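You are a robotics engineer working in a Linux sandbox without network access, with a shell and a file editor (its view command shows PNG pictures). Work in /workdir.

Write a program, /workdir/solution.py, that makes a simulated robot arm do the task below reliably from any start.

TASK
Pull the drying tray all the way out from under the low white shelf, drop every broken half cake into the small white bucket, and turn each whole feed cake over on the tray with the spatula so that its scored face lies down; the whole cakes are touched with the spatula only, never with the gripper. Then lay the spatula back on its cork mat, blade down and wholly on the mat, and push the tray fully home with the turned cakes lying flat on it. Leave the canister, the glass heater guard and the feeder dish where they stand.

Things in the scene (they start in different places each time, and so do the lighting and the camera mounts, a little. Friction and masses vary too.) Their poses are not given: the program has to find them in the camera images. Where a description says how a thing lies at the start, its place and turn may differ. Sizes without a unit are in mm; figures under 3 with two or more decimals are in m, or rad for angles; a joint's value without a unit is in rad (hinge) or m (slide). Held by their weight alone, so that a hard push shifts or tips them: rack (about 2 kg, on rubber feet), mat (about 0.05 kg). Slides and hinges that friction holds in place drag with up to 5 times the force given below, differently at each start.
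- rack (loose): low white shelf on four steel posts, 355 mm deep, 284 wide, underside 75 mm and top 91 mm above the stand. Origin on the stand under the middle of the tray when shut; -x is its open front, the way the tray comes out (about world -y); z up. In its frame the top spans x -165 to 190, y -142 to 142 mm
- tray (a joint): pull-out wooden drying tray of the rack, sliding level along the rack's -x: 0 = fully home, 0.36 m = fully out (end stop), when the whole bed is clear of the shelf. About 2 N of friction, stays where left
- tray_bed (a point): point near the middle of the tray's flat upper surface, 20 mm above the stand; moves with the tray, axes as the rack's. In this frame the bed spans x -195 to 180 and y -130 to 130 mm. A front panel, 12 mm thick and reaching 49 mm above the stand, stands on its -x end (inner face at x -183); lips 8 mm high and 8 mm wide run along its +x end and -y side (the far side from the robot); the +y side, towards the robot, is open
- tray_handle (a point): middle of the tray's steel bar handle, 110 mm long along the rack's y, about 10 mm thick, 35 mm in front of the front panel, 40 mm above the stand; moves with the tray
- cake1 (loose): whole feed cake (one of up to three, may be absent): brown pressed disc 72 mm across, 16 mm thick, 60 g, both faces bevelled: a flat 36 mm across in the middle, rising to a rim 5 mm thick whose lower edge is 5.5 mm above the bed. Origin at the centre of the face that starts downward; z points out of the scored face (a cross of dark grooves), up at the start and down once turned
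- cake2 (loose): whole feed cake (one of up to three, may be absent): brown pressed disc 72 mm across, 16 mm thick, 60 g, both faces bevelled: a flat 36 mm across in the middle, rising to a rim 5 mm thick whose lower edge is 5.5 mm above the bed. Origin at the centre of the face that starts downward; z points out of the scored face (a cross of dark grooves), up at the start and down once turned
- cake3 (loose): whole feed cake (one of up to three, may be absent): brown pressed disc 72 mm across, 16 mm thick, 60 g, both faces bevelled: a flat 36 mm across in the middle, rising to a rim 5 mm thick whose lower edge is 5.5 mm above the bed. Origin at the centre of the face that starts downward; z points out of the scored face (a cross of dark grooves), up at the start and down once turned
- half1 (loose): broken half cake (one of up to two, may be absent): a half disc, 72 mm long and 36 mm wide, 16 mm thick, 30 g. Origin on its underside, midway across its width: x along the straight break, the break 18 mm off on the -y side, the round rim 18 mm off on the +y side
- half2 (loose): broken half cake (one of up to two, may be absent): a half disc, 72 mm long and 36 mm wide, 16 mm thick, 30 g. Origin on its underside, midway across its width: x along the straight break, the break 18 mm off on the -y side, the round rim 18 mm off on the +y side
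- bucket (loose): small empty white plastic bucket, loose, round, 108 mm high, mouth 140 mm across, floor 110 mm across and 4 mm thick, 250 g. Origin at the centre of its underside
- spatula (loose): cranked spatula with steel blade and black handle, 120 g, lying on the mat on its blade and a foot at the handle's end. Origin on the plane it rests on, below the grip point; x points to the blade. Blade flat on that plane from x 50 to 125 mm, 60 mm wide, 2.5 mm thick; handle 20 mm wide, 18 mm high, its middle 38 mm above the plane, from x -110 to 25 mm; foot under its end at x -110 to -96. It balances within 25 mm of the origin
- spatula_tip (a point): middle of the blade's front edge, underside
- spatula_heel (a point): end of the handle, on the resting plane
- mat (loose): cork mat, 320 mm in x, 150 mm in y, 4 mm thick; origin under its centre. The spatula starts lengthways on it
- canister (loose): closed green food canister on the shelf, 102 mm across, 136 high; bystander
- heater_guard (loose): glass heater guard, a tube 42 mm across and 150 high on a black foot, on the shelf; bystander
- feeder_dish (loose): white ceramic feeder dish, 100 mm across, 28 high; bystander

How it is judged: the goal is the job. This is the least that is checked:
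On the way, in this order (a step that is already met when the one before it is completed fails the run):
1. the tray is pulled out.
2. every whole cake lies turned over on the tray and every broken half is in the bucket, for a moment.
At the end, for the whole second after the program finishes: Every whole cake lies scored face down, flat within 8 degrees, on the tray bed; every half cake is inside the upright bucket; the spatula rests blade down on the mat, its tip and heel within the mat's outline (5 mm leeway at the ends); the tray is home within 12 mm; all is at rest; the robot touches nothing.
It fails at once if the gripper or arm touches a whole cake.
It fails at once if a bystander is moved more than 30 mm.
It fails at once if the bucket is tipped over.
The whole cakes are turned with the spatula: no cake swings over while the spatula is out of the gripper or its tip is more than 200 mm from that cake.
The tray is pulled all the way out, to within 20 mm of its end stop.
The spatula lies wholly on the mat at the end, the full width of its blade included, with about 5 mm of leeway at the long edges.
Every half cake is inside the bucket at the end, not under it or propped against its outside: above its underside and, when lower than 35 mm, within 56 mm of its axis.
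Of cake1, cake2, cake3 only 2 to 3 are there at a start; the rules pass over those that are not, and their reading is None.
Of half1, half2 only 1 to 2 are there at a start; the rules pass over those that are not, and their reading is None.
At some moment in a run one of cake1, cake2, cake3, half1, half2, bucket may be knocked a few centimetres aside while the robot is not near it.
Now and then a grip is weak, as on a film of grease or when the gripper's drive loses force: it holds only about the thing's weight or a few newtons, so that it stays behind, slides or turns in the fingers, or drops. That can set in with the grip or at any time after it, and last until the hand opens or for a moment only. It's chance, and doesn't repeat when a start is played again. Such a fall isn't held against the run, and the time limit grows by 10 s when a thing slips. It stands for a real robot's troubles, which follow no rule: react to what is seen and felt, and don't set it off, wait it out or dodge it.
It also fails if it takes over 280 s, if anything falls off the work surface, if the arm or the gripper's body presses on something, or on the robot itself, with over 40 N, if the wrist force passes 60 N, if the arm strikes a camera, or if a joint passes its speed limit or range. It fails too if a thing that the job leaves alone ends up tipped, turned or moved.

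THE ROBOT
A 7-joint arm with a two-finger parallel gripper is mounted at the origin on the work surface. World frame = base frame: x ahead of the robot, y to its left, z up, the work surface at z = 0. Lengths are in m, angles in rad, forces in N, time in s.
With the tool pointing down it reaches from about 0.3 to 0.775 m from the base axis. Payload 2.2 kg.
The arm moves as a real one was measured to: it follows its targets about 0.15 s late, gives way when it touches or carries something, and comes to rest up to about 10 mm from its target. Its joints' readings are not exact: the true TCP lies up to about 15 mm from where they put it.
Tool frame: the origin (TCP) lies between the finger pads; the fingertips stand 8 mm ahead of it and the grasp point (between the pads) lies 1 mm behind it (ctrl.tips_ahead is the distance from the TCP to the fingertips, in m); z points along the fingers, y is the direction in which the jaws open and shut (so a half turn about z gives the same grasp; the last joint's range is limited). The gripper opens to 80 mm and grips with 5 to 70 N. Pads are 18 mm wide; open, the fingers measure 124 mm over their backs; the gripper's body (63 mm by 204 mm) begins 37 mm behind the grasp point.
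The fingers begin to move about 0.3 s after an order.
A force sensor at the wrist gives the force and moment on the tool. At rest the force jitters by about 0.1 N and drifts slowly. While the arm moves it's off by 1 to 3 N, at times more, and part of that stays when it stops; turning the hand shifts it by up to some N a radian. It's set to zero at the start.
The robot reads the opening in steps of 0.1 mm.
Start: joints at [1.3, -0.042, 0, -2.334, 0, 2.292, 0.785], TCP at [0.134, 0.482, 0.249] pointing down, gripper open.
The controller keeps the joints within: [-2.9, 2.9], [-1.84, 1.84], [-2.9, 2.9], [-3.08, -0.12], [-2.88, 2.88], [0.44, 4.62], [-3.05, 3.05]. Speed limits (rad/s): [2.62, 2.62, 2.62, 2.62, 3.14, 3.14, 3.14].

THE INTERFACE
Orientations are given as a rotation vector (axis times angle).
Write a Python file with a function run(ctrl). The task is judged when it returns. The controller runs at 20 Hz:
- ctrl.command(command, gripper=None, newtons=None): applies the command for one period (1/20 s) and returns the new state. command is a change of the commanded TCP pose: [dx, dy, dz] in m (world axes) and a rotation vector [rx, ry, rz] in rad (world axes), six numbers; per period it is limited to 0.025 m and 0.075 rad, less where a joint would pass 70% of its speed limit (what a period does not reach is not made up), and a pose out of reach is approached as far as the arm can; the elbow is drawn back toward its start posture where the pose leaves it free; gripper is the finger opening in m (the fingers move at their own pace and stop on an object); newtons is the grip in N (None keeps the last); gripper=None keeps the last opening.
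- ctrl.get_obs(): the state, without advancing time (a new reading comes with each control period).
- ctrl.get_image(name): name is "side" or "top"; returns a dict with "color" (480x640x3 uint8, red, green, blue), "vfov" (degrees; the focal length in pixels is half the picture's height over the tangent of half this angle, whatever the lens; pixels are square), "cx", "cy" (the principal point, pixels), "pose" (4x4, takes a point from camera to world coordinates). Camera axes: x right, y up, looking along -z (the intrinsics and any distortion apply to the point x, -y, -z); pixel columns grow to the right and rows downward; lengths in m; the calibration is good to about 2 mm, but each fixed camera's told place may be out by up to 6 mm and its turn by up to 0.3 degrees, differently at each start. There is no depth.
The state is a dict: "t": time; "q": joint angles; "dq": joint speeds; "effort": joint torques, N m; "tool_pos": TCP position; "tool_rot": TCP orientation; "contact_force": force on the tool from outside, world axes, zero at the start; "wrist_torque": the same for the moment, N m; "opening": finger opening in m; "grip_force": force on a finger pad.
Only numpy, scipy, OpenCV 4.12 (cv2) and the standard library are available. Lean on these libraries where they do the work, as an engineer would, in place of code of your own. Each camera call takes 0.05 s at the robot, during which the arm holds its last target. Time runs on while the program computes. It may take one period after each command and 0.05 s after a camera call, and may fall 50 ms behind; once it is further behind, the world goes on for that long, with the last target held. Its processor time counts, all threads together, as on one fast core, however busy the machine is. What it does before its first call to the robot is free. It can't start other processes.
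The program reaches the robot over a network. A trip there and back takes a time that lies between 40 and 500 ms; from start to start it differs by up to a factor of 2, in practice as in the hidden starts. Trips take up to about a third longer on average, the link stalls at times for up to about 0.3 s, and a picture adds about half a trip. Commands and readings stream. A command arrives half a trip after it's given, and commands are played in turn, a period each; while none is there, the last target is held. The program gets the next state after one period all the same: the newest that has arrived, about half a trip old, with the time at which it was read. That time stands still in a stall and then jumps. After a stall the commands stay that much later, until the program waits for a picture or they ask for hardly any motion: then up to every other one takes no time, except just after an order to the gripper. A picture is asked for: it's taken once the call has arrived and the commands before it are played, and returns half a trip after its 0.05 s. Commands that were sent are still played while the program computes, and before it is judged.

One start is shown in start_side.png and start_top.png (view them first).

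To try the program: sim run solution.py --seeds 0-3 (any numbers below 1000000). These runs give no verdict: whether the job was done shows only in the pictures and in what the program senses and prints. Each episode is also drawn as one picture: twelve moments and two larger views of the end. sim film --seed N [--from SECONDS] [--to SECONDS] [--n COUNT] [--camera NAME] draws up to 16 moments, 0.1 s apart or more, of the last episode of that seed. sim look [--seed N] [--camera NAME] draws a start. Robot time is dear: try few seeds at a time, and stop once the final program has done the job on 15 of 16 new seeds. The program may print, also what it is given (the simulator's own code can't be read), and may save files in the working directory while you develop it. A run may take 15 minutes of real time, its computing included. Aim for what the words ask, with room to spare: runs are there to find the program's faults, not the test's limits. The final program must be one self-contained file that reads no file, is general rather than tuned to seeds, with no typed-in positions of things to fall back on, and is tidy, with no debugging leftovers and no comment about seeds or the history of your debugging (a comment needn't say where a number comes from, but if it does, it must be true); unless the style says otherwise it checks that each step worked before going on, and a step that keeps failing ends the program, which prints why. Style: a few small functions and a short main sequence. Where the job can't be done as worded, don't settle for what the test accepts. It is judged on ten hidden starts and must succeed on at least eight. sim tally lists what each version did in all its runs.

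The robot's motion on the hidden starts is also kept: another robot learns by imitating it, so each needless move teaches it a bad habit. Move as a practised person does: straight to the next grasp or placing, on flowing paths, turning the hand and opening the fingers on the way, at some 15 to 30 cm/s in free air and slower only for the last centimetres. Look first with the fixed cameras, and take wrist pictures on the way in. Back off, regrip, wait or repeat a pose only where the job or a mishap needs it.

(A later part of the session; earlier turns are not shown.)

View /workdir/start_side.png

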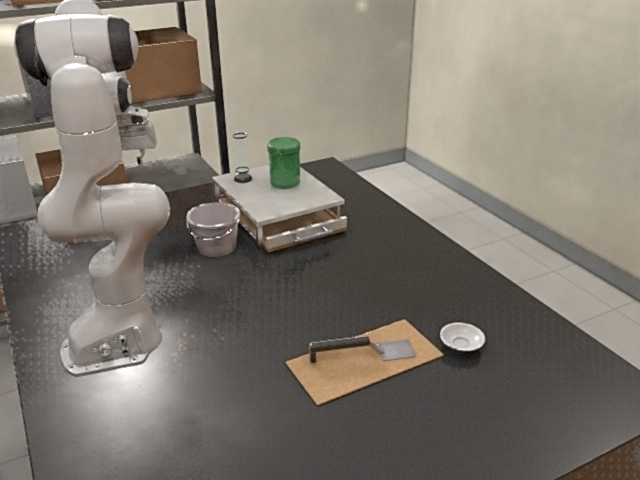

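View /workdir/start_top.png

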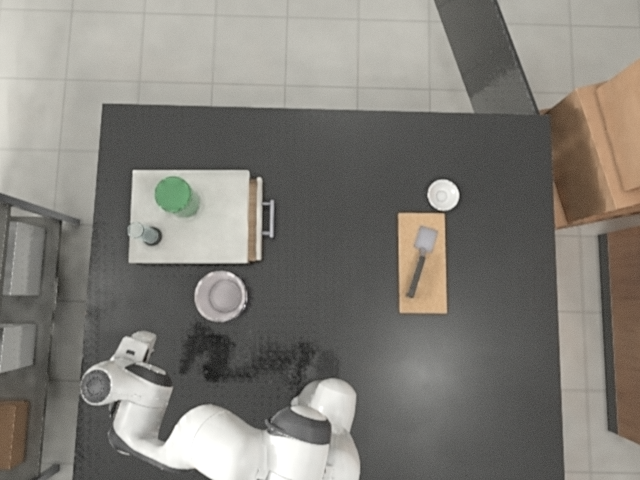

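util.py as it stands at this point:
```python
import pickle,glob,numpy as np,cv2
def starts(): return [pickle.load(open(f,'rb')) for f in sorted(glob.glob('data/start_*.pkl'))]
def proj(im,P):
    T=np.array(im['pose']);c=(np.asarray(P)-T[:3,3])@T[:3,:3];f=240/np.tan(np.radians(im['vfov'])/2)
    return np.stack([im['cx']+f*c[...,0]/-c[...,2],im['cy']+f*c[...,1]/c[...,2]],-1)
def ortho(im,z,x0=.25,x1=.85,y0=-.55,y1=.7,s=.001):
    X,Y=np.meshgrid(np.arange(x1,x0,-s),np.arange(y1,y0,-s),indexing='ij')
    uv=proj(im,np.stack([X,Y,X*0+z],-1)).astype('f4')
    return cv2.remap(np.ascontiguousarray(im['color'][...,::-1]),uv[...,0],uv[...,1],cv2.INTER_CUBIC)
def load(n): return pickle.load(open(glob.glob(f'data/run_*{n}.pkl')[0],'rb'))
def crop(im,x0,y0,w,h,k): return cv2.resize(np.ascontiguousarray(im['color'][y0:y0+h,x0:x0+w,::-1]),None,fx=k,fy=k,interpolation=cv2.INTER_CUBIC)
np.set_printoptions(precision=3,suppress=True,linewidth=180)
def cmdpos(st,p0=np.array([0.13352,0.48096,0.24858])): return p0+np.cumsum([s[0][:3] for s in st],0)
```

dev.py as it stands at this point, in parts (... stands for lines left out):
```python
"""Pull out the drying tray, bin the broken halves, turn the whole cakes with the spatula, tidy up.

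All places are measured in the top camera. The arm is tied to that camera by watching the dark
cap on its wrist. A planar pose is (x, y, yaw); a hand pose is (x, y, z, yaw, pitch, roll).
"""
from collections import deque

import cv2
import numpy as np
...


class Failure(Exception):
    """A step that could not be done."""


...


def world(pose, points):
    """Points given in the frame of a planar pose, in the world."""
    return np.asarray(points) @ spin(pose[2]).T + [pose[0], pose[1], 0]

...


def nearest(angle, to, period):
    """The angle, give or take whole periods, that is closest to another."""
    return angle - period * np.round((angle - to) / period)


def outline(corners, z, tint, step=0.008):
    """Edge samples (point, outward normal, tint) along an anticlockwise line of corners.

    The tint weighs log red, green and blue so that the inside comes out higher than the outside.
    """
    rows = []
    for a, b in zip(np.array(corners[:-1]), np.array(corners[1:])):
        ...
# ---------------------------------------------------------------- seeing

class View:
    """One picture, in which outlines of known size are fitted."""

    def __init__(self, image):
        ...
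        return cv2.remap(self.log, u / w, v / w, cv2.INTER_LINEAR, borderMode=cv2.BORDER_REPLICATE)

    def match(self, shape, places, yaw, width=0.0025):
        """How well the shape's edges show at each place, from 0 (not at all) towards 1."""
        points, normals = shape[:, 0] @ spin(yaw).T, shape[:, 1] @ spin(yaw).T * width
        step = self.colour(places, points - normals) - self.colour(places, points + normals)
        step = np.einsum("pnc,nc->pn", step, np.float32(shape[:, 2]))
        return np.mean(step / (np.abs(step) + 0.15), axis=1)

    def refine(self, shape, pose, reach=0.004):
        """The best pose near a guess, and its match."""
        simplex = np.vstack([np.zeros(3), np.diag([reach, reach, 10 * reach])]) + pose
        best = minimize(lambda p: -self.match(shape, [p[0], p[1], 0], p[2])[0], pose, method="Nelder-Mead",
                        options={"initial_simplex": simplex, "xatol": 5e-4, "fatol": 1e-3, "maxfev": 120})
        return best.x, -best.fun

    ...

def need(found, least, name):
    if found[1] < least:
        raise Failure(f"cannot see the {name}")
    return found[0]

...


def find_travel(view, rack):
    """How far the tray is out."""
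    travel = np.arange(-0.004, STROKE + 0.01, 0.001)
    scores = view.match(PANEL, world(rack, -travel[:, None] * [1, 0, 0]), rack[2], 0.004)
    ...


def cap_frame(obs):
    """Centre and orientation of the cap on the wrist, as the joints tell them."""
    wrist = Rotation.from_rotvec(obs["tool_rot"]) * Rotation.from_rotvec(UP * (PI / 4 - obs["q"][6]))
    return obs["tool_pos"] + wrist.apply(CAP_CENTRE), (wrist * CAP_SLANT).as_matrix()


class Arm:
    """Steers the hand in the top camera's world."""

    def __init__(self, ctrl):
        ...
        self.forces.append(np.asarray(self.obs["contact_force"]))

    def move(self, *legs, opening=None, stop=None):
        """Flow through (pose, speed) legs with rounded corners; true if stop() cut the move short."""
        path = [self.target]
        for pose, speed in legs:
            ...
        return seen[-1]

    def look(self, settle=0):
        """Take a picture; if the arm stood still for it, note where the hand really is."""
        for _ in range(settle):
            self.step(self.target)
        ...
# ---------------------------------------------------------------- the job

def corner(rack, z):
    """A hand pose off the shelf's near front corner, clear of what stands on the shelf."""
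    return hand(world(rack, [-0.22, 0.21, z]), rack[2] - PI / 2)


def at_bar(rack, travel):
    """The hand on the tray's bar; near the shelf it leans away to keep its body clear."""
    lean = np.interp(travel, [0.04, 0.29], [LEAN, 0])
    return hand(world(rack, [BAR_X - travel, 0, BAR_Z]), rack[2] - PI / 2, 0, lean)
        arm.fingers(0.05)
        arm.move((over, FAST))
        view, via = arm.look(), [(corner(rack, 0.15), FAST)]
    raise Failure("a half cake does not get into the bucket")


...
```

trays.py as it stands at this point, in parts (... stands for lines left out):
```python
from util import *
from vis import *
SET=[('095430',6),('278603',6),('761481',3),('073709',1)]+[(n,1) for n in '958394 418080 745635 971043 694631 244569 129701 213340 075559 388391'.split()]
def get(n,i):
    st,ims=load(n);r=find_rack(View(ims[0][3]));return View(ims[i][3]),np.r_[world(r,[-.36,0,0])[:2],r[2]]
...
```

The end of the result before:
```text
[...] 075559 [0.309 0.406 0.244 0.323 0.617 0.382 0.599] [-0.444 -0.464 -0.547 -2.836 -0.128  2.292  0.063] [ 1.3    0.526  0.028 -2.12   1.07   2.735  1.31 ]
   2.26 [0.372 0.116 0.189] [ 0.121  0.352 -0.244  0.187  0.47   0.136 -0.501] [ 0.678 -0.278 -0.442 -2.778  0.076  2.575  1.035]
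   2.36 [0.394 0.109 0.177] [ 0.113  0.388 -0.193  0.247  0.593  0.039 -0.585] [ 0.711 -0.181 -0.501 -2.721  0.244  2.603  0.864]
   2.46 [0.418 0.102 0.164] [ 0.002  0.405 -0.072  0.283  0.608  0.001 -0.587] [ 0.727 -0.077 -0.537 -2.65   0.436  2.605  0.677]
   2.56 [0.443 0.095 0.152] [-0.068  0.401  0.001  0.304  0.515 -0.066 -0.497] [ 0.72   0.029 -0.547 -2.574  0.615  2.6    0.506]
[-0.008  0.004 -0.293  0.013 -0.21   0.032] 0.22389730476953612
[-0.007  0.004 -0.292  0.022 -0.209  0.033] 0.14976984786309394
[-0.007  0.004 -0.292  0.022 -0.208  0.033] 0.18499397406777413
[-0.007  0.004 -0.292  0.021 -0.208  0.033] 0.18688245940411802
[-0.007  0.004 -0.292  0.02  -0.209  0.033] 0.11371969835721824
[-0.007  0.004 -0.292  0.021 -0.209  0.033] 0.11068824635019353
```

```bash
cd /workdir; cat > solution.py <<'E'
"""Pull out the drying tray, bin the broken halves, turn the whole cakes with the spatula, tidy up.

Every place is measured in the top camera, and the arm is tied to that camera by the dark cap on
its wrist. A cake is turned by slipping the blade's tip under its near bevel and levering it over
its far rim. The pulled-out tray tips the rack at about 2 N, so the bed is only ever brushed.
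A planar pose is (x, y, yaw); a hand pose is (x, y, z, yaw, pitch, roll), with no angles for straight down.
"""
from itertools import product

import cv2
import numpy as np
from scipy.optimize import minimize
from scipy.spatial.transform import Rotation

cv2.setNumThreads(1)

PI = np.pi
UP = np.array([0.0, 0.0, 1.0])
BED_Z, MAT_Z, BAR_Z, PANEL_Z, SHELF_Z, RIM_Z = 0.020, 0.004, 0.040, 0.049, 0.091, 0.108
BAR_X, STROKE = -0.230, 0.360
BED_LOW, BED_HIGH = np.array([-0.183, -0.122]), np.array([0.172, 0.130])  # inside the panel and the lips
CAKE_R = 0.036
TIP_X, GRIP_Z = 0.125, 0.038  # how far the blade's tip is ahead of and below the spatula's grip point
THROW = 0.090  # how far a cake travels as it is turned
FAST, BRISK, SLOW, TURN_RATE = 0.28, 0.13, 0.04, 1.3
LEAN = np.radians(25)
CELL = 0.002  # pixel size of the plan view of the tray


class Failure(Exception):
    """A step that could not be done."""


# ------------------------------------------------------------------ geometry

def degrees(first, last, step):
    return np.radians(np.arange(first, last + 1e-6, step))


def nearest(angle, to, period):
    """The angle, give or take whole periods, that is closest to another."""
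    return angle - period * np.round((angle - to) / period)


def spin(yaw):
    c, s = np.cos(yaw), np.sin(yaw)
    return np.array([[c, -s, 0], [s, c, 0], [0, 0, 1]])


def world(pose, points):
    """Points given in the frame of a planar pose, in the world."""
    return np.asarray(points) @ spin(pose[2]).T + [pose[0], pose[1], 0]


def local(pose, places):
    """The x and y of world places in the frame of a planar pose."""
    return (np.asarray(places)[..., :2] - pose[:2]) @ spin(pose[2])[:2, :2]


def grid(pose, x0, x1, y0, y1, step):
    x, y = np.meshgrid(np.arange(x0, x1 + 1e-6, step), np.arange(y0, y1 + 1e-6, step))
    return world(pose, np.c_[x.ravel(), y.ravel(), np.zeros(x.size)])


def gap(places, others):
    """The least level distance between two sets of places."""
    return min((np.linalg.norm(np.atleast_2d(places)[:, :2] - other[:2], axis=1).min() for other in others), default=1.0)


def hand(point, yaw, pitch=0.0, roll=0.0):
    return np.r_[point, yaw, pitch, roll]


def attitude(pose):
    return Rotation.from_euler("ZYX", pose[3:])


def moved(pose, by):
    return pose + np.r_[by, 0, 0, 0]


# ------------------------------------------------------------------ shapes

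def outline(corners, z, tint, step=0.008):
    """Edge samples (point, outward normal, tint) along an anticlockwise line of corners.

    The tint weighs log red, green and blue so that the inside comes out higher than the outside.
    """
    rows = []
    for a, b in zip(np.array(corners[:-1]), np.array(corners[1:])):
        length = np.linalg.norm(b - a)
        count = max(1, round(length / step))
        normal = [(b - a)[1] / length, (a - b)[0] / length, 0]
        rows += [[[*(a + t * (b - a)), z], normal, tint] for t in (np.arange(count) + 0.5) / count]
    return np.array(rows)


def box(x0, x1, y0, y1):
    return [(x1, y0), (x1, y1), (x0, y1), (x0, y0), (x1, y0)]


def arc(radius, sweep=2 * PI, y=0.0):
    return [(radius * np.cos(a), y + radius * np.sin(a)) for a in np.linspace(0, sweep, round(sweep * 5) + 1)]


def shifted(shape, by):
    return shape + [by, [0, 0, 0], [0, 0, 0]]


def stencil(shape, yaw):
    """A plan-view template of three layers: the shape's area, and the doubled angle of its edge normals."""
    cells = np.round(shape[:, 0] @ spin(yaw).T / CELL)[:, :2].astype(np.int32) + 20
    area, edge = np.zeros((41, 41)), np.zeros((41, 41), complex)
    cv2.fillConvexPoly(area, cv2.convexHull(cells), 1)
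    np.add.at(edge, (cells[:, 1], cells[:, 0]), (shape[:, 1] @ spin(yaw).T @ [1, 1j, 0]) ** 2 / len(shape))
    return np.float32(np.dstack([0.8 * area / area.sum(), edge.real, edge.imag]))


WHITE, DARK, WARM, STEEL = (0, 0, 1), (0, -1, 0), (1, 0, -1), (-1, 0, 1.3)
SHELF = outline(box(-0.165, 0.190, -0.142, 0.142), SHELF_Z, WHITE, 0.02)
PANEL = outline(box(-0.195, -0.183, -0.130, 0.130), PANEL_Z, WHITE)
MAT = outline(box(-0.160, 0.160, -0.075, 0.075), MAT_Z, WARM, 0.02)
BUCKET = outline(arc(0.071), RIM_Z, WHITE, 0.02)
BLADE = outline([(0.05, -0.03), (TIP_X, -0.03), (TIP_X, 0.03), (0.05, 0.03)], 0.002, STEEL)
HANDLE = outline([(0.025, 0.01), (-0.11, 0.01), (-0.11, -0.01), (0.025, -0.01)], GRIP_Z + 0.003, DARK)
SPATULA = np.vstack([BLADE, HANDLE])
CAKE = outline(arc(CAKE_R), 0, DARK, 0.003)
HALF = outline(arc(CAKE_R, PI, -0.018) + [(CAKE_R, -0.018)], 0, DARK, 0.003)
CAKE_STENCILS = {0.0: stencil(CAKE, 0.0)}
HALF_STENCILS = {yaw: stencil(HALF, yaw) for yaw in degrees(0, 352, 8)}
CAP = outline(arc(0.033), 0, DARK)
CAP_CENTRE = np.array([-0.003, 0.003, -0.292])  # from the TCP, in tool axes with the last joint at pi/4
CAP_SLANT = Rotation.from_rotvec([0.02, -0.21, 0])


# ------------------------------------------------------------------ seeing

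class View:
    """One picture, in which outlines of known size are fitted."""

    def __init__(self, image):
        self.log = np.log(np.asarray(image["color"], np.float32) + 20)
        pose = np.asarray(image["pose"])
        focal = self.log.shape[0] / 2 / np.tan(np.radians(image["vfov"]) / 2)
        lens = np.array([[focal, 0, -image["cx"]], [0, -focal, -image["cy"]], [0, 0, -1]])
        self.eye, self.rays = pose[:3, 3], pose[:3, :3] @ lens.T

    def colour(self, places, points):
        """Log colour at every place (rows) plus every point (columns)."""
        a, b = np.float32((np.atleast_2d(places) - self.eye) @ self.rays), np.float32(points @ self.rays)
        u, v, w = (a[:, None, i] + b[:, i] for i in range(3))
        return cv2.remap(self.log, u / w, v / w, cv2.INTER_LINEAR, borderMode=cv2.BORDER_REPLICATE)

    def plan(self, pose, xs, ys, z):
        """Log colour of a level plane, as seen from straight above."""
        return self.colour(world(pose, np.outer(ys, [0, 1, 0]) + UP * z), np.outer(xs, spin(pose[2])[:, 0]))

    def match(self, shape, places, yaw, width=0.0025):
        """How well the shape's edges show at each place, from 0 (not at all) towards 1."""
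        points, normals = shape[:, 0] @ spin(yaw).T, shape[:, 1] @ spin(yaw).T * width
        step = self.colour(places, points - normals) - self.colour(places, points + normals)
        step = np.einsum("pnc,nc->pn", step, np.float32(shape[:, 2]))
        return np.mean(step / (np.abs(step) + 0.15), axis=1)

    def search(self, shape, places, yaws, width):
        """The best planar pose on a grid of places and yaws, refined, and its match."""
        scores = np.array([self.match(shape, places, yaw, width) for yaw in yaws])
        i, j = np.unravel_index(scores.argmax(), scores.shape)
        guess = np.r_[places[j, :2], yaws[i]]
        simplex = guess + np.vstack([np.zeros(3), np.diag([width, width, 10 * width])])
        best = minimize(lambda p: -self.match(shape, [p[0], p[1], 0], p[2])[0], guess, method="Nelder-Mead",
                        options={"initial_simplex": simplex, "xatol": 5e-4, "fatol": 1e-3, "maxfev": 120})
        return best.x, -best.fun


def need(found, least, name):
    if found[1] < least:
        raise Failure(f"cannot see the {name}")
    return found[0]


def find_rack(view):
    places = grid((0, 0, 0), 0.3, 0.8, 0.0, 0.6, 0.015)
    return need(view.search(SHELF, places, degrees(66, 114, 4), 0.012), 0.35, "shelf")


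def find_mat(view):
    places = grid((0, 0, 0), 0.25, 0.75, -0.65, -0.1, 0.015)
    return need(view.search(MAT, places, degrees(-36, 36, 4), 0.012), 0.2, "mat")


def find_bucket(view, rack):
    return need(view.search(BUCKET, grid(rack, -0.25, 0.25, 0.19, 0.42, 0.005), [0.0], 0.004), 0.15, "bucket")


def find_travel(view, rack):
    """How far the tray is out."""
    travel = np.arange(-0.01, STROKE + 0.015, 0.001)
    scores = view.match(PANEL, world(rack, np.outer(travel, [-1, 0, 0])), rack[2], 0.004)
    return need((travel[scores.argmax()], scores.max()), 0.2, "tray")


def find_on_mat(view, mat):
    """The spatula's pose if it lies blade down and wholly on the mat, or else None."""
    yaws = mat[2] + np.r_[degrees(-24, 24, 4), degrees(156, 204, 4)]
    pose, score = view.search(shifted(SPATULA, UP * MAT_Z), grid(mat, -0.07, 0.07, -0.06, 0.06, 0.007), yaws, 0.005)
    inside = np.all(np.abs(local(mat, world(pose, SPATULA[:, 0]))) < [0.163, 0.078])
    return pose if score > 0.3 and inside else None


def find_blade(view, tip, heading):
    """The tip of the held blade, looked for about where it should be, and the match."""
    shape = shifted(BLADE[BLADE[:, 0, 0] > TIP_X - 0.045], [-TIP_X, 0, tip[2]])
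    pose, score = view.search(shape, grid((*tip[:2], heading), -0.03, 0.02, -0.012, 0.012, 0.002), [heading], 0.003)
    return np.r_[pose[:2], tip[2]], score


def tray_layers(view, bed, xs, ys):
    """The bed in plan: where it is darker than its wood, and the doubled angle of its sharp edges."""
    log = view.plan(bed, xs, ys, BED_Z + 0.011)
    matt = np.log(np.maximum(np.exp(log) @ np.float32([1, 1, -1.5]), 10))  # blind to white highlights
    matt = cv2.GaussianBlur(matt, (0, 0), 1)
    matt = np.where(log @ WARM > 0.15, matt - np.percentile(matt, 85, axis=0), 0)  # evens out the shelf's shadow
    wood = cv2.morphologyEx(cv2.blur(matt, (5, 5)), cv2.MORPH_CLOSE, np.ones((51, 51)))
    down, across = np.gradient(cv2.GaussianBlur(log.mean(-1), (0, 0), 0.8))
    edge = (across + 1j * down) ** 2 / (across ** 2 + down ** 2 + 0.012 ** 2)
    return np.float32(np.dstack([np.clip((wood - matt - 0.06) / 0.1, 0, 1), edge.real, edge.imag]))


def claim(layers, stencils, radius, least):
    """Pieces (fit, column, row, yaw) at dark patches that fill a disc; each is struck from the layers."""
    probe = cv2.getStructuringElement(cv2.MORPH_ELLIPSE, (2 * radius + 1,) * 2)
    dark, pieces = layers[..., 0].copy(), []
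    while True:
        _, fill, _, (j, i) = cv2.minMaxLoc(cv2.filter2D(dark, -1, probe / probe.sum())[30:-30, 30:-30])
        if fill < least:
            return sorted(pieces, reverse=True)
        fits = np.array([cv2.matchTemplate(layers[i:i + 61, j:j + 61], s, cv2.TM_CCORR) for s in stencils.values()])
        k, row, column = np.unravel_index(fits.argmax(), fits.shape)
        cv2.circle(dark, (j + 30, i + 30), 14, 0, -1)
        if fits.max() > 1.0:
            yaw = list(stencils)[k]
            struck = (slice(i + row, i + row + 41), slice(j + column, j + column + 41))
            area = stencils[yaw][..., 0] > 0
            layers[struck][area], dark[struck][area] = (-1, 0, 0), 0
            pieces.append((fits.max(), j + column - 10, i + row - 10, yaw))


def find_pieces(view, bed, halves_gone=False):
    """Poses of the whole cakes and of the halves on the tray, the surest first.

    The size of a dark patch tells which it is. As shadows are dark too, sharp edges tell its exact place.
    """
    xs, ys = np.arange(-0.182, 0.172, CELL), np.arange(-0.120, 0.128, CELL)
    layers = np.pad(tray_layers(view, bed, xs, ys), [(30, 30), (30, 30), (0, 0)])
    cakes = claim(layers, CAKE_STENCILS, 21, 0.55 if halves_gone else 0.83)
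    halves = [] if halves_gone else claim(layers, HALF_STENCILS, 10, 0.85)
    return [[np.r_[world(bed, [xs[0] + j * CELL, ys[0] + i * CELL, 0])[:2], bed[2] + yaw] for _, j, i, yaw in pieces]
            for pieces in (cakes, halves)]


def find_strays(view, bed, bucket):
    """Poses of halves that fell on the table between the tray and the robot."""
    xs, ys = np.arange(-0.2, 0.5, CELL), np.arange(0.138, 0.45, CELL)
    brown = np.uint8(view.plan(bed, xs, ys, 0.01) @ WARM > 0.22)
    strays = []
    for blob in cv2.findContours(brown, cv2.RETR_EXTERNAL, cv2.CHAIN_APPROX_SIMPLE)[0]:
        (j, i), (length, width), angle = cv2.minAreaRect(blob)
        place = world(bed, [xs[0] + j * CELL, ys[0] + i * CELL, 0])
        if 0.05 < max(length, width) * CELL < 0.09 and min(length, width) * CELL > 0.012 and gap(place, [bucket]) > 0.07:
            strays.append(np.r_[place[:2], bed[2] + np.radians(angle + 90 * (width > length))])
    return strays


def groove_depth(view, cake):
    """How much darker, in log brightness, the darkest cross on a cake's upper face is than its flanks."""
    radii = np.linspace(0.008, 0.028, 8)
    arms = np.array([[[r, y, 0] for r in radii for y in (-0.005, 0, 0.005)] @ spin(a).T for a in degrees(0, 357, 3)])
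    places = grid(cake, -0.004, 0.004, -0.004, 0.004, 0.002) + UP * (BED_Z + 0.015)
    grey = view.colour(places, arms.reshape(-1, 3)).mean(-1).reshape(len(places), 4, -1, len(radii), 3)
    return np.sort((grey @ [0.5, -1, 0.5]).mean(3), axis=1)[:, :3].mean(1).max()  # a shadow's edge can mimic one arm


def cap_frame(obs):
    """Centre and orientation of the cap on the wrist, as the joints tell them."""
    wrist = Rotation.from_rotvec(obs["tool_rot"]) * Rotation.from_rotvec(UP * (PI / 4 - obs["q"][6]))
    return obs["tool_pos"] + wrist.apply(CAP_CENTRE), (wrist * CAP_SLANT).as_matrix()


def find_cap(view, centre, slant):
    """How far the cap is seen from where it should be, and the match."""
    shape = np.stack([CAP[:, 0] @ slant.T + centre, CAP[:, 1] @ slant.T, CAP[:, 2]], axis=1)
    offsets = grid((0, 0, 0), -0.025, 0.025, -0.025, 0.025, 0.001)
    scores = view.match(shape, offsets, 0)
    return offsets[scores.argmax(), :2], scores.max()


# ------------------------------------------------------------------ moving

def reachable(pose):
    """The pose, eased outwards if the elbow would fold too far, and turned if the last joint would run out."""
    wrist = pose[:3] + attitude(pose).apply(UP) * 0.210 - UP * 0.333
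    short = 0.088 + np.sqrt(max(0.208 ** 2 - wrist[2] ** 2, 0)) - np.linalg.norm(wrist[:2])
    bearing = np.arctan2(pose[1], pose[0])
    eased = moved(pose, spin(bearing)[:, 0] * max(short, 0))
    eased[3] = np.clip(pose[3], bearing - 2.15, bearing + 3.75)
    return eased


def within_reach(pose):
    return np.allclose(reachable(pose), pose)


class Arm:
    """Steers the hand in the top camera's world."""

    def __init__(self, ctrl):
        self.ctrl, self.obs = ctrl, ctrl.get_obs()
        self.shift = np.array([0, 0, -0.006, 0, 0, 0])  # true pose less read pose; the arm sags
        self.sent = np.zeros(6)
        self.sent = self.pose - self.shift

    @property
    def target(self):
        return self.sent + self.shift

    @property
    def pose(self):
        angles = (Rotation.from_rotvec(self.obs["tool_rot"]) * Rotation.from_rotvec([PI, 0, 0])).as_euler("ZYX")
        return np.r_[self.obs["tool_pos"], nearest(angles, self.sent[3:], 2 * PI)] + self.shift

    def empty(self):
        return self.obs["opening"] < 0.008

    def step(self, pose, opening=None, newtons=None):
        send = reachable(pose - self.shift)
        turn = (attitude(send) * attitude(self.sent).inv()).as_rotvec()
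        self.obs = self.ctrl.command(np.r_[send[:3] - self.sent[:3], turn], gripper=opening, newtons=newtons)
        self.sent = send

    def move(self, *legs, opening=None, newtons=None, stop=None):
        """Flow through (pose, speed) legs with rounded corners; true if stop() cut the move short."""
        path = [self.target]
        for pose, speed in legs:
            change = pose - path[-1]
            seconds = max(np.linalg.norm(change[:3]) / speed, np.linalg.norm(change[3:] * [1, 1.5, 2]) / TURN_RATE)
            path.extend(np.linspace(path[-1], pose, int(seconds * 20) + 2)[1:])
        window = np.hanning(10)[1:-1]
        path = np.array([path[0]] * 6 + path + [path[-1]] * 7)
        for i in range(len(path) - 7):
            self.step(window @ path[i:i + 8] / window.sum(), opening, newtons)
            if stop and stop():
                return True
            if np.linalg.norm(self.obs["contact_force"]) > 30:
                self.step(self.pose)
                raise Failure("the hand has run into something")
        return False

    def approach(self, via, pose, opening, speed=0.05, beyond=0.0, feel=4.0):
        """Come in along the fingers, slowly at the last; true if a finger felt more than `feel` newtons."""
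        way = attitude(pose).apply(-UP)
        return self.move(*via, (moved(pose, way * -0.07), FAST), (moved(pose, way * -0.016), BRISK),
                         (moved(pose, way * beyond), speed), opening=opening,
                         stop=lambda: self.obs["grip_force"] > feel and abs(self.obs["opening"] - opening) < 0.002)

    def fingers(self, opening, newtons=None):
        """Open or close until the fingers arrive or stop."""
        seen = []
        while len(seen) < 40:
            self.step(self.target, opening, newtons)
            seen.append(self.obs["opening"])
            if abs(seen[-1] - opening) < 0.004 or (len(seen) > 13 and np.ptp(seen[-4:]) < 0.0003):
                break

    def look(self, settle=0):
        """Take a picture; if the arm stood still for it, note where the hand really is."""
        for _ in range(settle):
            self.step(self.target)
        before = cap_frame(self.obs)[0]
        view = View(self.ctrl.get_image("top"))
        self.obs = self.ctrl.get_obs()
        centre, slant = cap_frame(self.obs)
        if np.linalg.norm(centre - before) < 0.008:
            offset, score = find_cap(view, centre + UP * self.shift[2], slant)
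            if score > 0.45:
                self.shift[:2] = offset
        return view


# ------------------------------------------------------------------ the tray

def corner(rack, z=0.15, roll=0.0):
    """A hand pose off the shelf's near front corner, clear of what stands on the shelf."""
    return hand(world(rack, [-0.22, 0.21, z]), rack[2] - PI / 2, 0, roll)


def at_bar(rack, travel):
    """The hand on the tray's bar; near the shelf it leans away to keep its body clear."""
    return hand(world(rack, [BAR_X - travel, 0, BAR_Z]), rack[2] - PI / 2, 0, np.interp(travel, [0.04, 0.29], [LEAN, 0]))


def aside(rack):
    """A hand pose beyond the pulled-out tray that leaves the whole bed in view."""
    return hand(world(rack, [BAR_X - STROKE - 0.03, 0, 0.13]), rack[2] - PI / 2, 0, LEAN)


def pull_tray(arm, view, rack):
    """Pull the tray to its end stop; returns a view of it."""
    via, travel = [(corner(rack, 0.22, 0.6 * LEAN), FAST)], find_travel(view, rack)
    for _ in range(4):
        arm.approach(via, at_bar(rack, travel), 0.032)
        arm.fingers(0, 15)
        if not arm.empty():
            arm.look()
            stops = [t for t in (0.04, 0.29, STROKE - 0.015) if t > travel]
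            arm.move(*[(at_bar(rack, t), 0.2) for t in stops], (at_bar(rack, STROKE + 0.014), 0.06))
            arm.move((at_bar(rack, STROKE), SLOW), opening=0.032)
        arm.fingers(0.032)
        arm.move((moved(arm.target, attitude(arm.target).apply(UP) * 0.045), FAST), (aside(rack), FAST))
        view, via = arm.look(), []
        travel = find_travel(view, rack)
        if travel > STROKE - 0.014:
            return view
    raise Failure("the tray does not come all the way out")


def push_tray(arm, rack, travel):
    """Push the tray home with the side of the shut fingers; returns a view of the result."""
    yaw = nearest(rack[2], arm.target[3], PI)

    def behind_bar(travel, z=BAR_Z):
        return hand(world(rack, [BAR_X - 0.014 - travel, 0, z]), yaw)
    for _ in range(3):
        arm.move((behind_bar(travel + 0.012, 0.09), FAST), (behind_bar(travel + 0.012), BRISK), (behind_bar(travel - 0.01), 0.06),
                 (behind_bar(0.02), 0.18), (behind_bar(-0.016), 0.05), opening=0, newtons=15)
        arm.move((behind_bar(0.02), BRISK), (behind_bar(0.17, 0.12), FAST))
        view = arm.look()
        travel = find_travel(view, rack)
        if travel < 0.008:
            return view
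    raise Failure("the tray does not go home")


# ------------------------------------------------------------------ the halves

def plan_pinch(half, cakes, bed):
    """A planar pose and an opening for gripping a half, with the fingers well clear of the whole cakes."""
    def merit(option):
        slide, twist, opening = option
        pose = np.r_[world(half, [slide, 0, 0])[:2], nearest(half[2] + twist, 0, PI)]
        fingers = grid(pose, -0.011, 0.011, -opening / 2 - 0.013, opening / 2 + 0.013, 0.002)
        body = local(bed, grid(pose, -0.02, 0.02, -0.102, 0.102, 0.004))
        to_shelf = 0.195 - body[body[:, 1] < 0.145, 0].max(initial=0)
        room = min(gap(fingers, cakes) - CAKE_R, to_shelf + 0.006, 0.018)
        return room - 0.3 * abs(slide) - 0.015 * abs(twist) + 0.3 * opening, room, pose, opening
    _, room, pose, opening = max(map(merit, product((0, -0.008, 0.008), degrees(-30, 30, 15), (0.064, 0.056))), key=lambda m: m[0])
    if room < 0.003:
        raise Failure("there is no room for the fingers beside a half cake")
    return pose, opening


def grip_half(arm, via, pose, opening, floor):
    """Go down astride a half until the fingertips feel the floor, which also tells the hand's height, and grip."""
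    grasp = hand([*pose[:2], floor + arm.ctrl.tips_ahead], pose[2])
    felt = arm.approach(via, grasp, opening, speed=0.025, beyond=0.016, feel=0.2)
    error = grasp[2] - arm.pose[2]
    if felt and abs(arm.shift[2] + error + 0.006) < 0.011:
        arm.shift[2] += error
    arm.move((moved(grasp, UP * 0.002), SLOW), opening=0, newtons=15)
    arm.fingers(0)


def drop_in_bucket(arm, rack, bucket):
    """Carry what is held into the bucket's mouth and let go; false if it was lost on the way."""
    over = hand([*bucket[:2], RIM_Z + 0.04], rack[2] - PI / 2)
    lost = arm.move((moved(arm.target, UP * 0.07), FAST), (corner(rack), FAST), (over, FAST),
                    (moved(over, UP * -0.05), BRISK), stop=arm.empty)
    if lost:
        arm.move((corner(rack, 0.17), FAST), opening=0.05)
    else:
        arm.fingers(0.05)
        arm.move((over, FAST))
    return not lost


def bin_halves(arm, view, rack, bed):
    """Drop every half into the bucket; returns the last view, the bucket, the number of cakes and the way on."""
    via, bucket = [], find_bucket(view, rack)
    cakes, halves = find_pieces(view, bed)
    count, left = len(cakes), len(halves)
    for _ in range(7):
        floor = BED_Z
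        if not halves and left > 0:
            arm.move(*via, (aside(rack), FAST))
            view, via = arm.look(), []
            cakes, halves = find_pieces(view, bed)
            if not halves:
                halves, floor = find_strays(view, bed, find_bucket(view, rack)), 0.0
        if not halves:
            return view, bucket, count, via
        if len(cakes) < count:
            raise Failure("cannot tell the halves from the whole cakes")
        half = min(halves, key=lambda h: gap(h, [arm.pose]))
        grip_half(arm, via, *plan_pinch(half, cakes, bed), floor)
        bucket = find_bucket(arm.look(), rack)
        binned = drop_in_bucket(arm, rack, bucket)
        left -= binned
        view, via = arm.look(), [(corner(rack), FAST)] if binned else []
        cakes, halves = find_pieces(view, bed)
    raise Failure("a half cake does not get into the bucket")


# ------------------------------------------------------------------ the spatula

class Spatula:
    """The spatula in the hand, known by where its tip is in the hand's axes."""

    def __init__(self, arm, rack, bed, mat):
        self.arm, self.rack, self.bed, self.mat, self.tip = arm, rack, bed, mat, None

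    def holding(self, tip, heading, dip=0.0):
        """The hand pose that puts the tip at a point, with the blade heading one way and dipping."""
        pose = hand(tip, heading, dip) if self.tip[0] > 0 else hand(tip, heading + PI, -dip)
        return moved(pose, -attitude(pose).apply(self.tip))

    def find(self, view):
        """Its pose, and the height of what its blade and its foot rest on; on the mat, or wherever it fell."""
        pose = find_on_mat(view, self.mat)
        if pose is not None:
            return pose, MAT_Z, MAT_Z
        places = grid(self.bed, -0.5, 0.2, -0.05, 0.36, 0.008)
        pose = need(view.search(shifted(SPATULA, UP * 0.01), places, degrees(0, 354, 6), 0.006), 0.28, "spatula")
        blade, foot = (BED_Z * np.all(np.abs(local(self.bed, world(pose, [x, 0, 0]))) < [0.19, 0.13]) for x in (0.11, -0.1))
        return pose, blade, foot

    def take(self, view, via):
        """Grip it where it balances; true if it is in the hand."""
        arm = self.arm
        pose, blade, foot = self.find(view)
        yaw = nearest(pose[2], 0, PI)
        dip = (foot - blade) / 0.2 * np.cos(pose[2] - yaw)
        arm.approach(via, hand([*pose[:2], (blade + foot) / 2 + GRIP_Z], yaw, dip), 0.05, speed=0.06)
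        arm.fingers(0, 70)
        arm.look()
        self.tip = attitude(arm.pose).inv().apply(world(pose, [TIP_X, 0, blade]) - arm.pose[:3]) * [1, 0, 1]
        return 0.015 < arm.obs["opening"] < 0.025

    def check(self, view, leeway):
        """Measure the tip afresh; false if the spatula has slipped or gone."""
        pose = self.arm.pose
        seen, score = find_blade(view, pose[:3] + attitude(pose).apply(self.tip), pose[3] - PI * (self.tip[0] < 0))
        tip = attitude(pose).inv().apply(seen - pose[:3])
        firm = not self.arm.empty() and score > 0.25 and np.linalg.norm(tip - self.tip) < leeway
        if firm:
            self.tip = tip
        return firm

    def lay(self):
        """Set it down along the mat, a little towards the side away from the tray, and lift the hand off."""
        arm = self.arm
        for heading in nearest(self.mat[2], 0, PI) + np.array([0, -PI]):
            down = self.holding(world(self.mat, [0.118 * np.cos(heading - self.mat[2]), -0.012, MAT_Z]), heading)
            if within_reach(down):
                break
        start = arm.target
        start[2] = max(start[2], down[2] + 0.075)
        if not arm.move((start, FAST), (moved(down, UP * 0.075), FAST), (moved(down, UP * 0.015), BRISK),
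                        (moved(down, UP * -0.003), SLOW), newtons=20, stop=arm.empty):
            arm.fingers(0.045)
        arm.move((moved(arm.target, UP * 0.05), FAST), opening=0.045)

    def seat(self, view, via):
        """Get it squarely into the hand, from the mat; if it lies elsewhere it goes back there first."""
        for _ in range(4):
            if view is None:
                self.arm.move((corner(self.rack, 0.17), FAST), (moved(corner(self.rack, 0.2), [0, 0.12, 0]), FAST))
                view, via = self.arm.look(), []
                self.mat = find_mat(view)
            on_mat = find_on_mat(view, self.mat) is not None
            if self.take(view, via) and on_mat:
                self.arm.move((moved(self.arm.target, UP * 0.065), FAST))
                return
            self.lay()
            view = None
        raise Failure("cannot get hold of the spatula")


# ------------------------------------------------------------------ the whole cakes

def plan_turn(spatula, cake, others, bucket):
    """The lane (planar pose at the cake) with most room for the spatula and the falling cake, and that room."""
    bed = spatula.bed

    def merit(swerve):
        lane = np.r_[cake[:2], bed[2] - PI / 2 + swerve]
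        fall, blade, handle = (world(lane, np.outer(s, [1, 0, 0])) for s in ([THROW], [-0.04, -0.07, -0.1], [-0.18, -0.24, -0.29]))
        across = local(bed, blade[:2])[:, 0]
        room = min(gap(fall, others) - 2 * CAKE_R, gap(np.vstack([blade, (cake[:2] @ np.eye(2, 3) + fall) / 2]), others) - 0.066,
                   np.min([local(bed, fall) - BED_LOW, BED_HIGH - local(bed, fall)]) - CAKE_R,
                   np.min([across - BED_LOW[0], BED_HIGH[0] - across]) - 0.032, gap(handle, [bucket]) - 0.09, 0.008)
        turnable = within_reach(spatula.holding(world(lane, [-0.06, 0, BED_Z]), lane[2], np.radians(26)))
        return turnable, room - 0.01 * abs(swerve), lane, room
    return max(map(merit, degrees(-32, 32, 8)), key=lambda m: m[:2])[2:]


def turn_cake(spatula, lane):
    """Slide the tip under the cake's near bevel and swing it up and over, about the cake's far rim."""
    def tip(ahead, z):
        return spatula.holding(world(lane, [ahead, 0, BED_Z + z]), lane[2], dip)
    edge = (BED_HIGH[1] - local(spatula.bed, lane)[1]) / np.sin(spatula.bed[2] - lane[2])
    touch = max(-0.048, 0.008 - edge)
    for dip in degrees(14, 26, 2):
        if within_reach(tip(touch - 0.01, 0)):
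            break
    swing = [(tip(0.042 - r * np.cos(a), r * np.sin(a)), 0.07) for a, r in zip(degrees(10, 120, 10), np.linspace(0.061, 0.054, 12))]
    spatula.arm.move((tip(touch - 0.01, 0.035), FAST), (tip(touch - 0.008, 0.005), 0.08), (tip(touch, -0.005), 0.03),
                     (tip(-0.02, -0.005), SLOW), *swing, stop=spatula.arm.empty)


def rake_cake(spatula, cake):
    """Reach over a cake with the blade tilted steeply and draw it back towards the open side."""
    heading = spatula.bed[2] - PI / 2

    def tip(ahead, z):
        return spatula.holding(world((*cake[:2], heading), [ahead, 0, BED_Z + z]), heading, np.radians(42))
    spatula.arm.move((tip(0.048, 0.045), FAST), (tip(0.048, 0.004), 0.06), (tip(-0.005, 0.004), SLOW),
                     (tip(0.0, 0.04), BRISK), stop=spatula.arm.empty)


def survey(spatula, count, x):
    """Hold the blade level over the tray's open edge, at x along it, and look; returns the view and the cakes."""
    arm, bed = spatula.arm, spatula.bed
    for x in x, -0.2:
        if arm.move((reachable(spatula.holding(world(bed, [x, 0.11, BED_Z + 0.045]), bed[2] - PI / 2)), FAST), stop=arm.empty):
            return None, []
        view = arm.look(settle=4)
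        cakes = find_pieces(view, bed, halves_gone=True)[0][:count]
        if len(cakes) == count:
            return view, sorted(cakes, key=lambda cake: local(bed, cake)[0])
    raise Failure("a whole cake is no longer to be seen on the tray")


def propped(cake, cakes, bed):
    """Whether a cake lies on the far lip or overlaps one beyond it."""
    y = local(bed, cake)[1]
    return y < BED_LOW[1] + CAKE_R - 0.005 or gap(cake, [c for c in cakes if local(bed, c)[1] < y]) < 2 * CAKE_R - 0.007


def turn_cakes(spatula, count, bucket):
    """Turn cakes until none shows its grooves and all lie flat, gripping afresh if the spatula slips."""
    bed, x, leeway = spatula.bed, -0.2, 0.014
    for _ in range(14):
        view, cakes = survey(spatula, count, x)
        scored = [cake for cake in cakes if groove_depth(view, cake) > 0.015]
        askew = [cake for cake in cakes if propped(cake, cakes, bed)]
        if cakes and not scored and not askew:
            return
        if view is None or not spatula.check(view, leeway):
            spatula.lay()
            spatula.seat(None, [])
            x, leeway = -0.2, 0.014
            continue
        cake = (scored + askew)[0]
        x, leeway = local(bed, cake)[0], 0.006
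        lane, room = plan_turn(spatula, cake, [c for c in cakes if c is not cake], bucket)
        if scored and (room > -0.004 or local(bed, cake)[1] > 0.045):
            turn_cake(spatula, lane)
        else:
            rake_cake(spatula, cake)
    raise Failure("a cake does not turn over")


def run(ctrl):
    try:
        arm = Arm(ctrl)
        view = arm.look()
        rack, mat = find_rack(view), find_mat(view)
        bed = np.r_[world(rack, [-STROKE, 0, 0])[:2], rack[2]]
        spatula = Spatula(arm, rack, bed, mat)

        view = pull_tray(arm, view, rack)
        view, bucket, count, via = bin_halves(arm, view, rack, bed)
        spatula.seat(view, via)
        turn_cakes(spatula, count, bucket)
        spatula.lay()
        view = push_tray(arm, rack, STROKE)
        if find_on_mat(view, find_mat(view)) is None:
            raise Failure("the spatula is not on its mat")
    except Failure as failure:
        print("Stopped:", failure)
E
cat > hooks.py <<'E'

_A=[None]
def _f(x):
    if isinstance(x,np.ndarray): return str(np.round(x*1000).astype(int).tolist())
    if isinstance(x,(float,np.floating)): return '%.3f'%x
    if isinstance(x,(list,tuple)): return '('+' '.join(map(_f,x))+')'
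    return '.' if isinstance(x,View) else str(x)
def _hook(owner,name,state=False,fmt=None):
    g=globals();f=g[name] if owner is None else getattr(owner,name)
    def w(*a,**k):
        if owner is Arm:_A[0]=a[0]
        r=f(*a,**k);m=_A[0]
        s=' at %s err %s F %s op %.1f'%(_f(m.pose),_f(m.pose-m.target),np.round(m.obs['contact_force'],1),m.obs['opening']*1e3) if state else ''
        print('%.1f %s %s%s'%(m.obs['t'] if m else 0,name,fmt(a,r) if fmt else _f(r),s));return r
    if owner is None:g[name]=w
    else:setattr(owner,name,w)
for _n in 'find_cap find_travel find_bucket find_on_mat find_strays plan_pinch plan_turn groove_depth drop_in_bucket rake_cake turn_cake'.split():_hook(None,_n)
_hook(None,'claim',fmt=lambda a,r:[(round(float(f),2),int(j*2-182),int(i*2-120)) for f,j,i,y in r])
_hook(None,'find_blade',fmt=lambda a,r:_f([r[0]-a[1],r[1]]))
_hook(None,'grip_half',True,fmt=lambda a,r:'shift '+_f(a[0].shift[:3]))
_hook(Arm,'approach',True)
_hook(Spatula,'take',True,fmt=lambda a,r:_f([r,a[0].tip]));_hook(Spatula,'check',fmt=lambda a,r:_f([r,a[0].tip]));_hook(Spatula,'lay');_hook(Spatula,'find')
E
cat > go.sh <<'E'
#!/bin/bash
cat solution.py hooks.py ${2:-/dev/null} logwrap.py > dev.py; sim run dev.py --seeds $1 > out_$1.txt; cat out_$1.txt >> all_out.txt; sim tally | tail -2 | head -1
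E
chmod +x go.sh; cat > trays.py <<'E'
from util import *
from solution import *
SET=[('095430',6),('278603',6),('761481',3)]+[(n,1) for n in '958394 418080 745635 971043 694631 244569 129701 213340 075559 388391'.split()]
def get(n,i):
    st,ims=load(n);r=find_rack(View(ims[0][3]));return View(ims[i][3]),np.r_[world(r,[-.36,0,0])[:2],r[2]]
def plan(v,bed,z=.031,hx=.21,hy=.15): return v.plan(bed,np.arange(-hx,hx,.001),np.arange(-hy,hy,.001),z)
def show(L): return np.ascontiguousarray(np.clip(np.exp(L)-20,0,255).astype('u1')[...,::-1])
def sheet(r,c=4):
    while len(r)%c:r.append(r[0]*0)
    cv2.imwrite('m.png',np.vstack([np.hstack(r[i:i+c]) for i in range(0,len(r),c)]))
def draw(v,bed,c,h):
    a=show(plan(v,bed))
    for p,sh in [(k,CAKE) for k in c]+[(k,HALF) for k in h]:
        for q in local(bed,world(p,sh[::2,0])):cv2.circle(a,(round(q[0]*1e3+210),round(q[1]*1e3+150)),1,(0,0,255) if sh is CAKE else (255,0,0),-1)
    return a
if __name__=='__main__':
    import solution,time
    f=solution.claim
    def w(*a):r=f(*a);print([round(float(x[0]),2) for x in r],end=' ');return r
    solution.claim=w;r=[]
    for s in SET+[('289538',7),('289538',10),('624033',10)]:
        v,bed=get(*s);t=time.time();c,h=find_pieces(v,bed,s[1]>6);print(s,np.round([groove_depth(v,k) for k in c],3),[plan_pinch(k,c,bed)[1] for k in h],round(time.time()-t,2));r.append(draw(v,bed,c,h))
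    sheet(r)
E
python3 trays.py
```

View /workdir/m.png

```text
[1.58, 1.54, 1.42] [1.45] ('095430', 6) [0.031 0.035 0.041] [0.064] 0.08
[1.73, 1.68, 1.63] [1.56] ('278603', 6) [0.041 0.037 0.032] [0.064] 0.08
[1.56, 1.56] [1.45] ('761481', 3) [0.052 0.038] [0.064] 0.07
[1.58, 1.49, 1.47] [1.41] ('958394', 1) [0.044 0.042 0.04 ] [0.064] 0.08
[1.53, 1.49, 1.45] [1.38] ('418080', 1) [0.046 0.045 0.047] [0.064] 0.08
[1.59, 1.54, 1.4] [1.49] ('745635', 1) [0.032 0.026 0.012] [0.064] 0.08
[1.45, 1.44, 1.38] [1.51] ('971043', 1) [0.03  0.035 0.043] [0.064] 0.08
[1.62, 1.46] [1.55, 1.49] ('694631', 1) [0.048 0.042] [0.064, 0.064] 0.12
[1.56, 1.41, 1.41] [1.51, 1.43] ('244569', 1) [0.054 0.054 0.038] [0.064, 0.064] 0.14
[1.61, 1.47] [1.5, 1.42] ('129701', 1) [0.026 0.031] [0.064, 0.064] 0.12
[1.62, 1.54, 1.51] [1.57, 1.54] ('213340', 1) [0.061 0.051 0.059] [0.064, 0.064] 0.13
[1.46, 1.33, 1.29] [1.35, 1.31] ('075559', 1) [0.039 0.049 0.046] [0.064, 0.064] 0.13
[1.52, 1.48, 1.43] [1.5] ('388391', 1) [0.029 0.039 0.037] [0.064] 0.08
[1.49] ('289538', 7) [0.017] [] 0.02
[1.54, 1.51] ('289538', 10) [0.011 0.017] [] 0.03
[1.52, 1.46, 1.42] ('624033', 10) [0.008 0.082 0.052] [] 0.04
```

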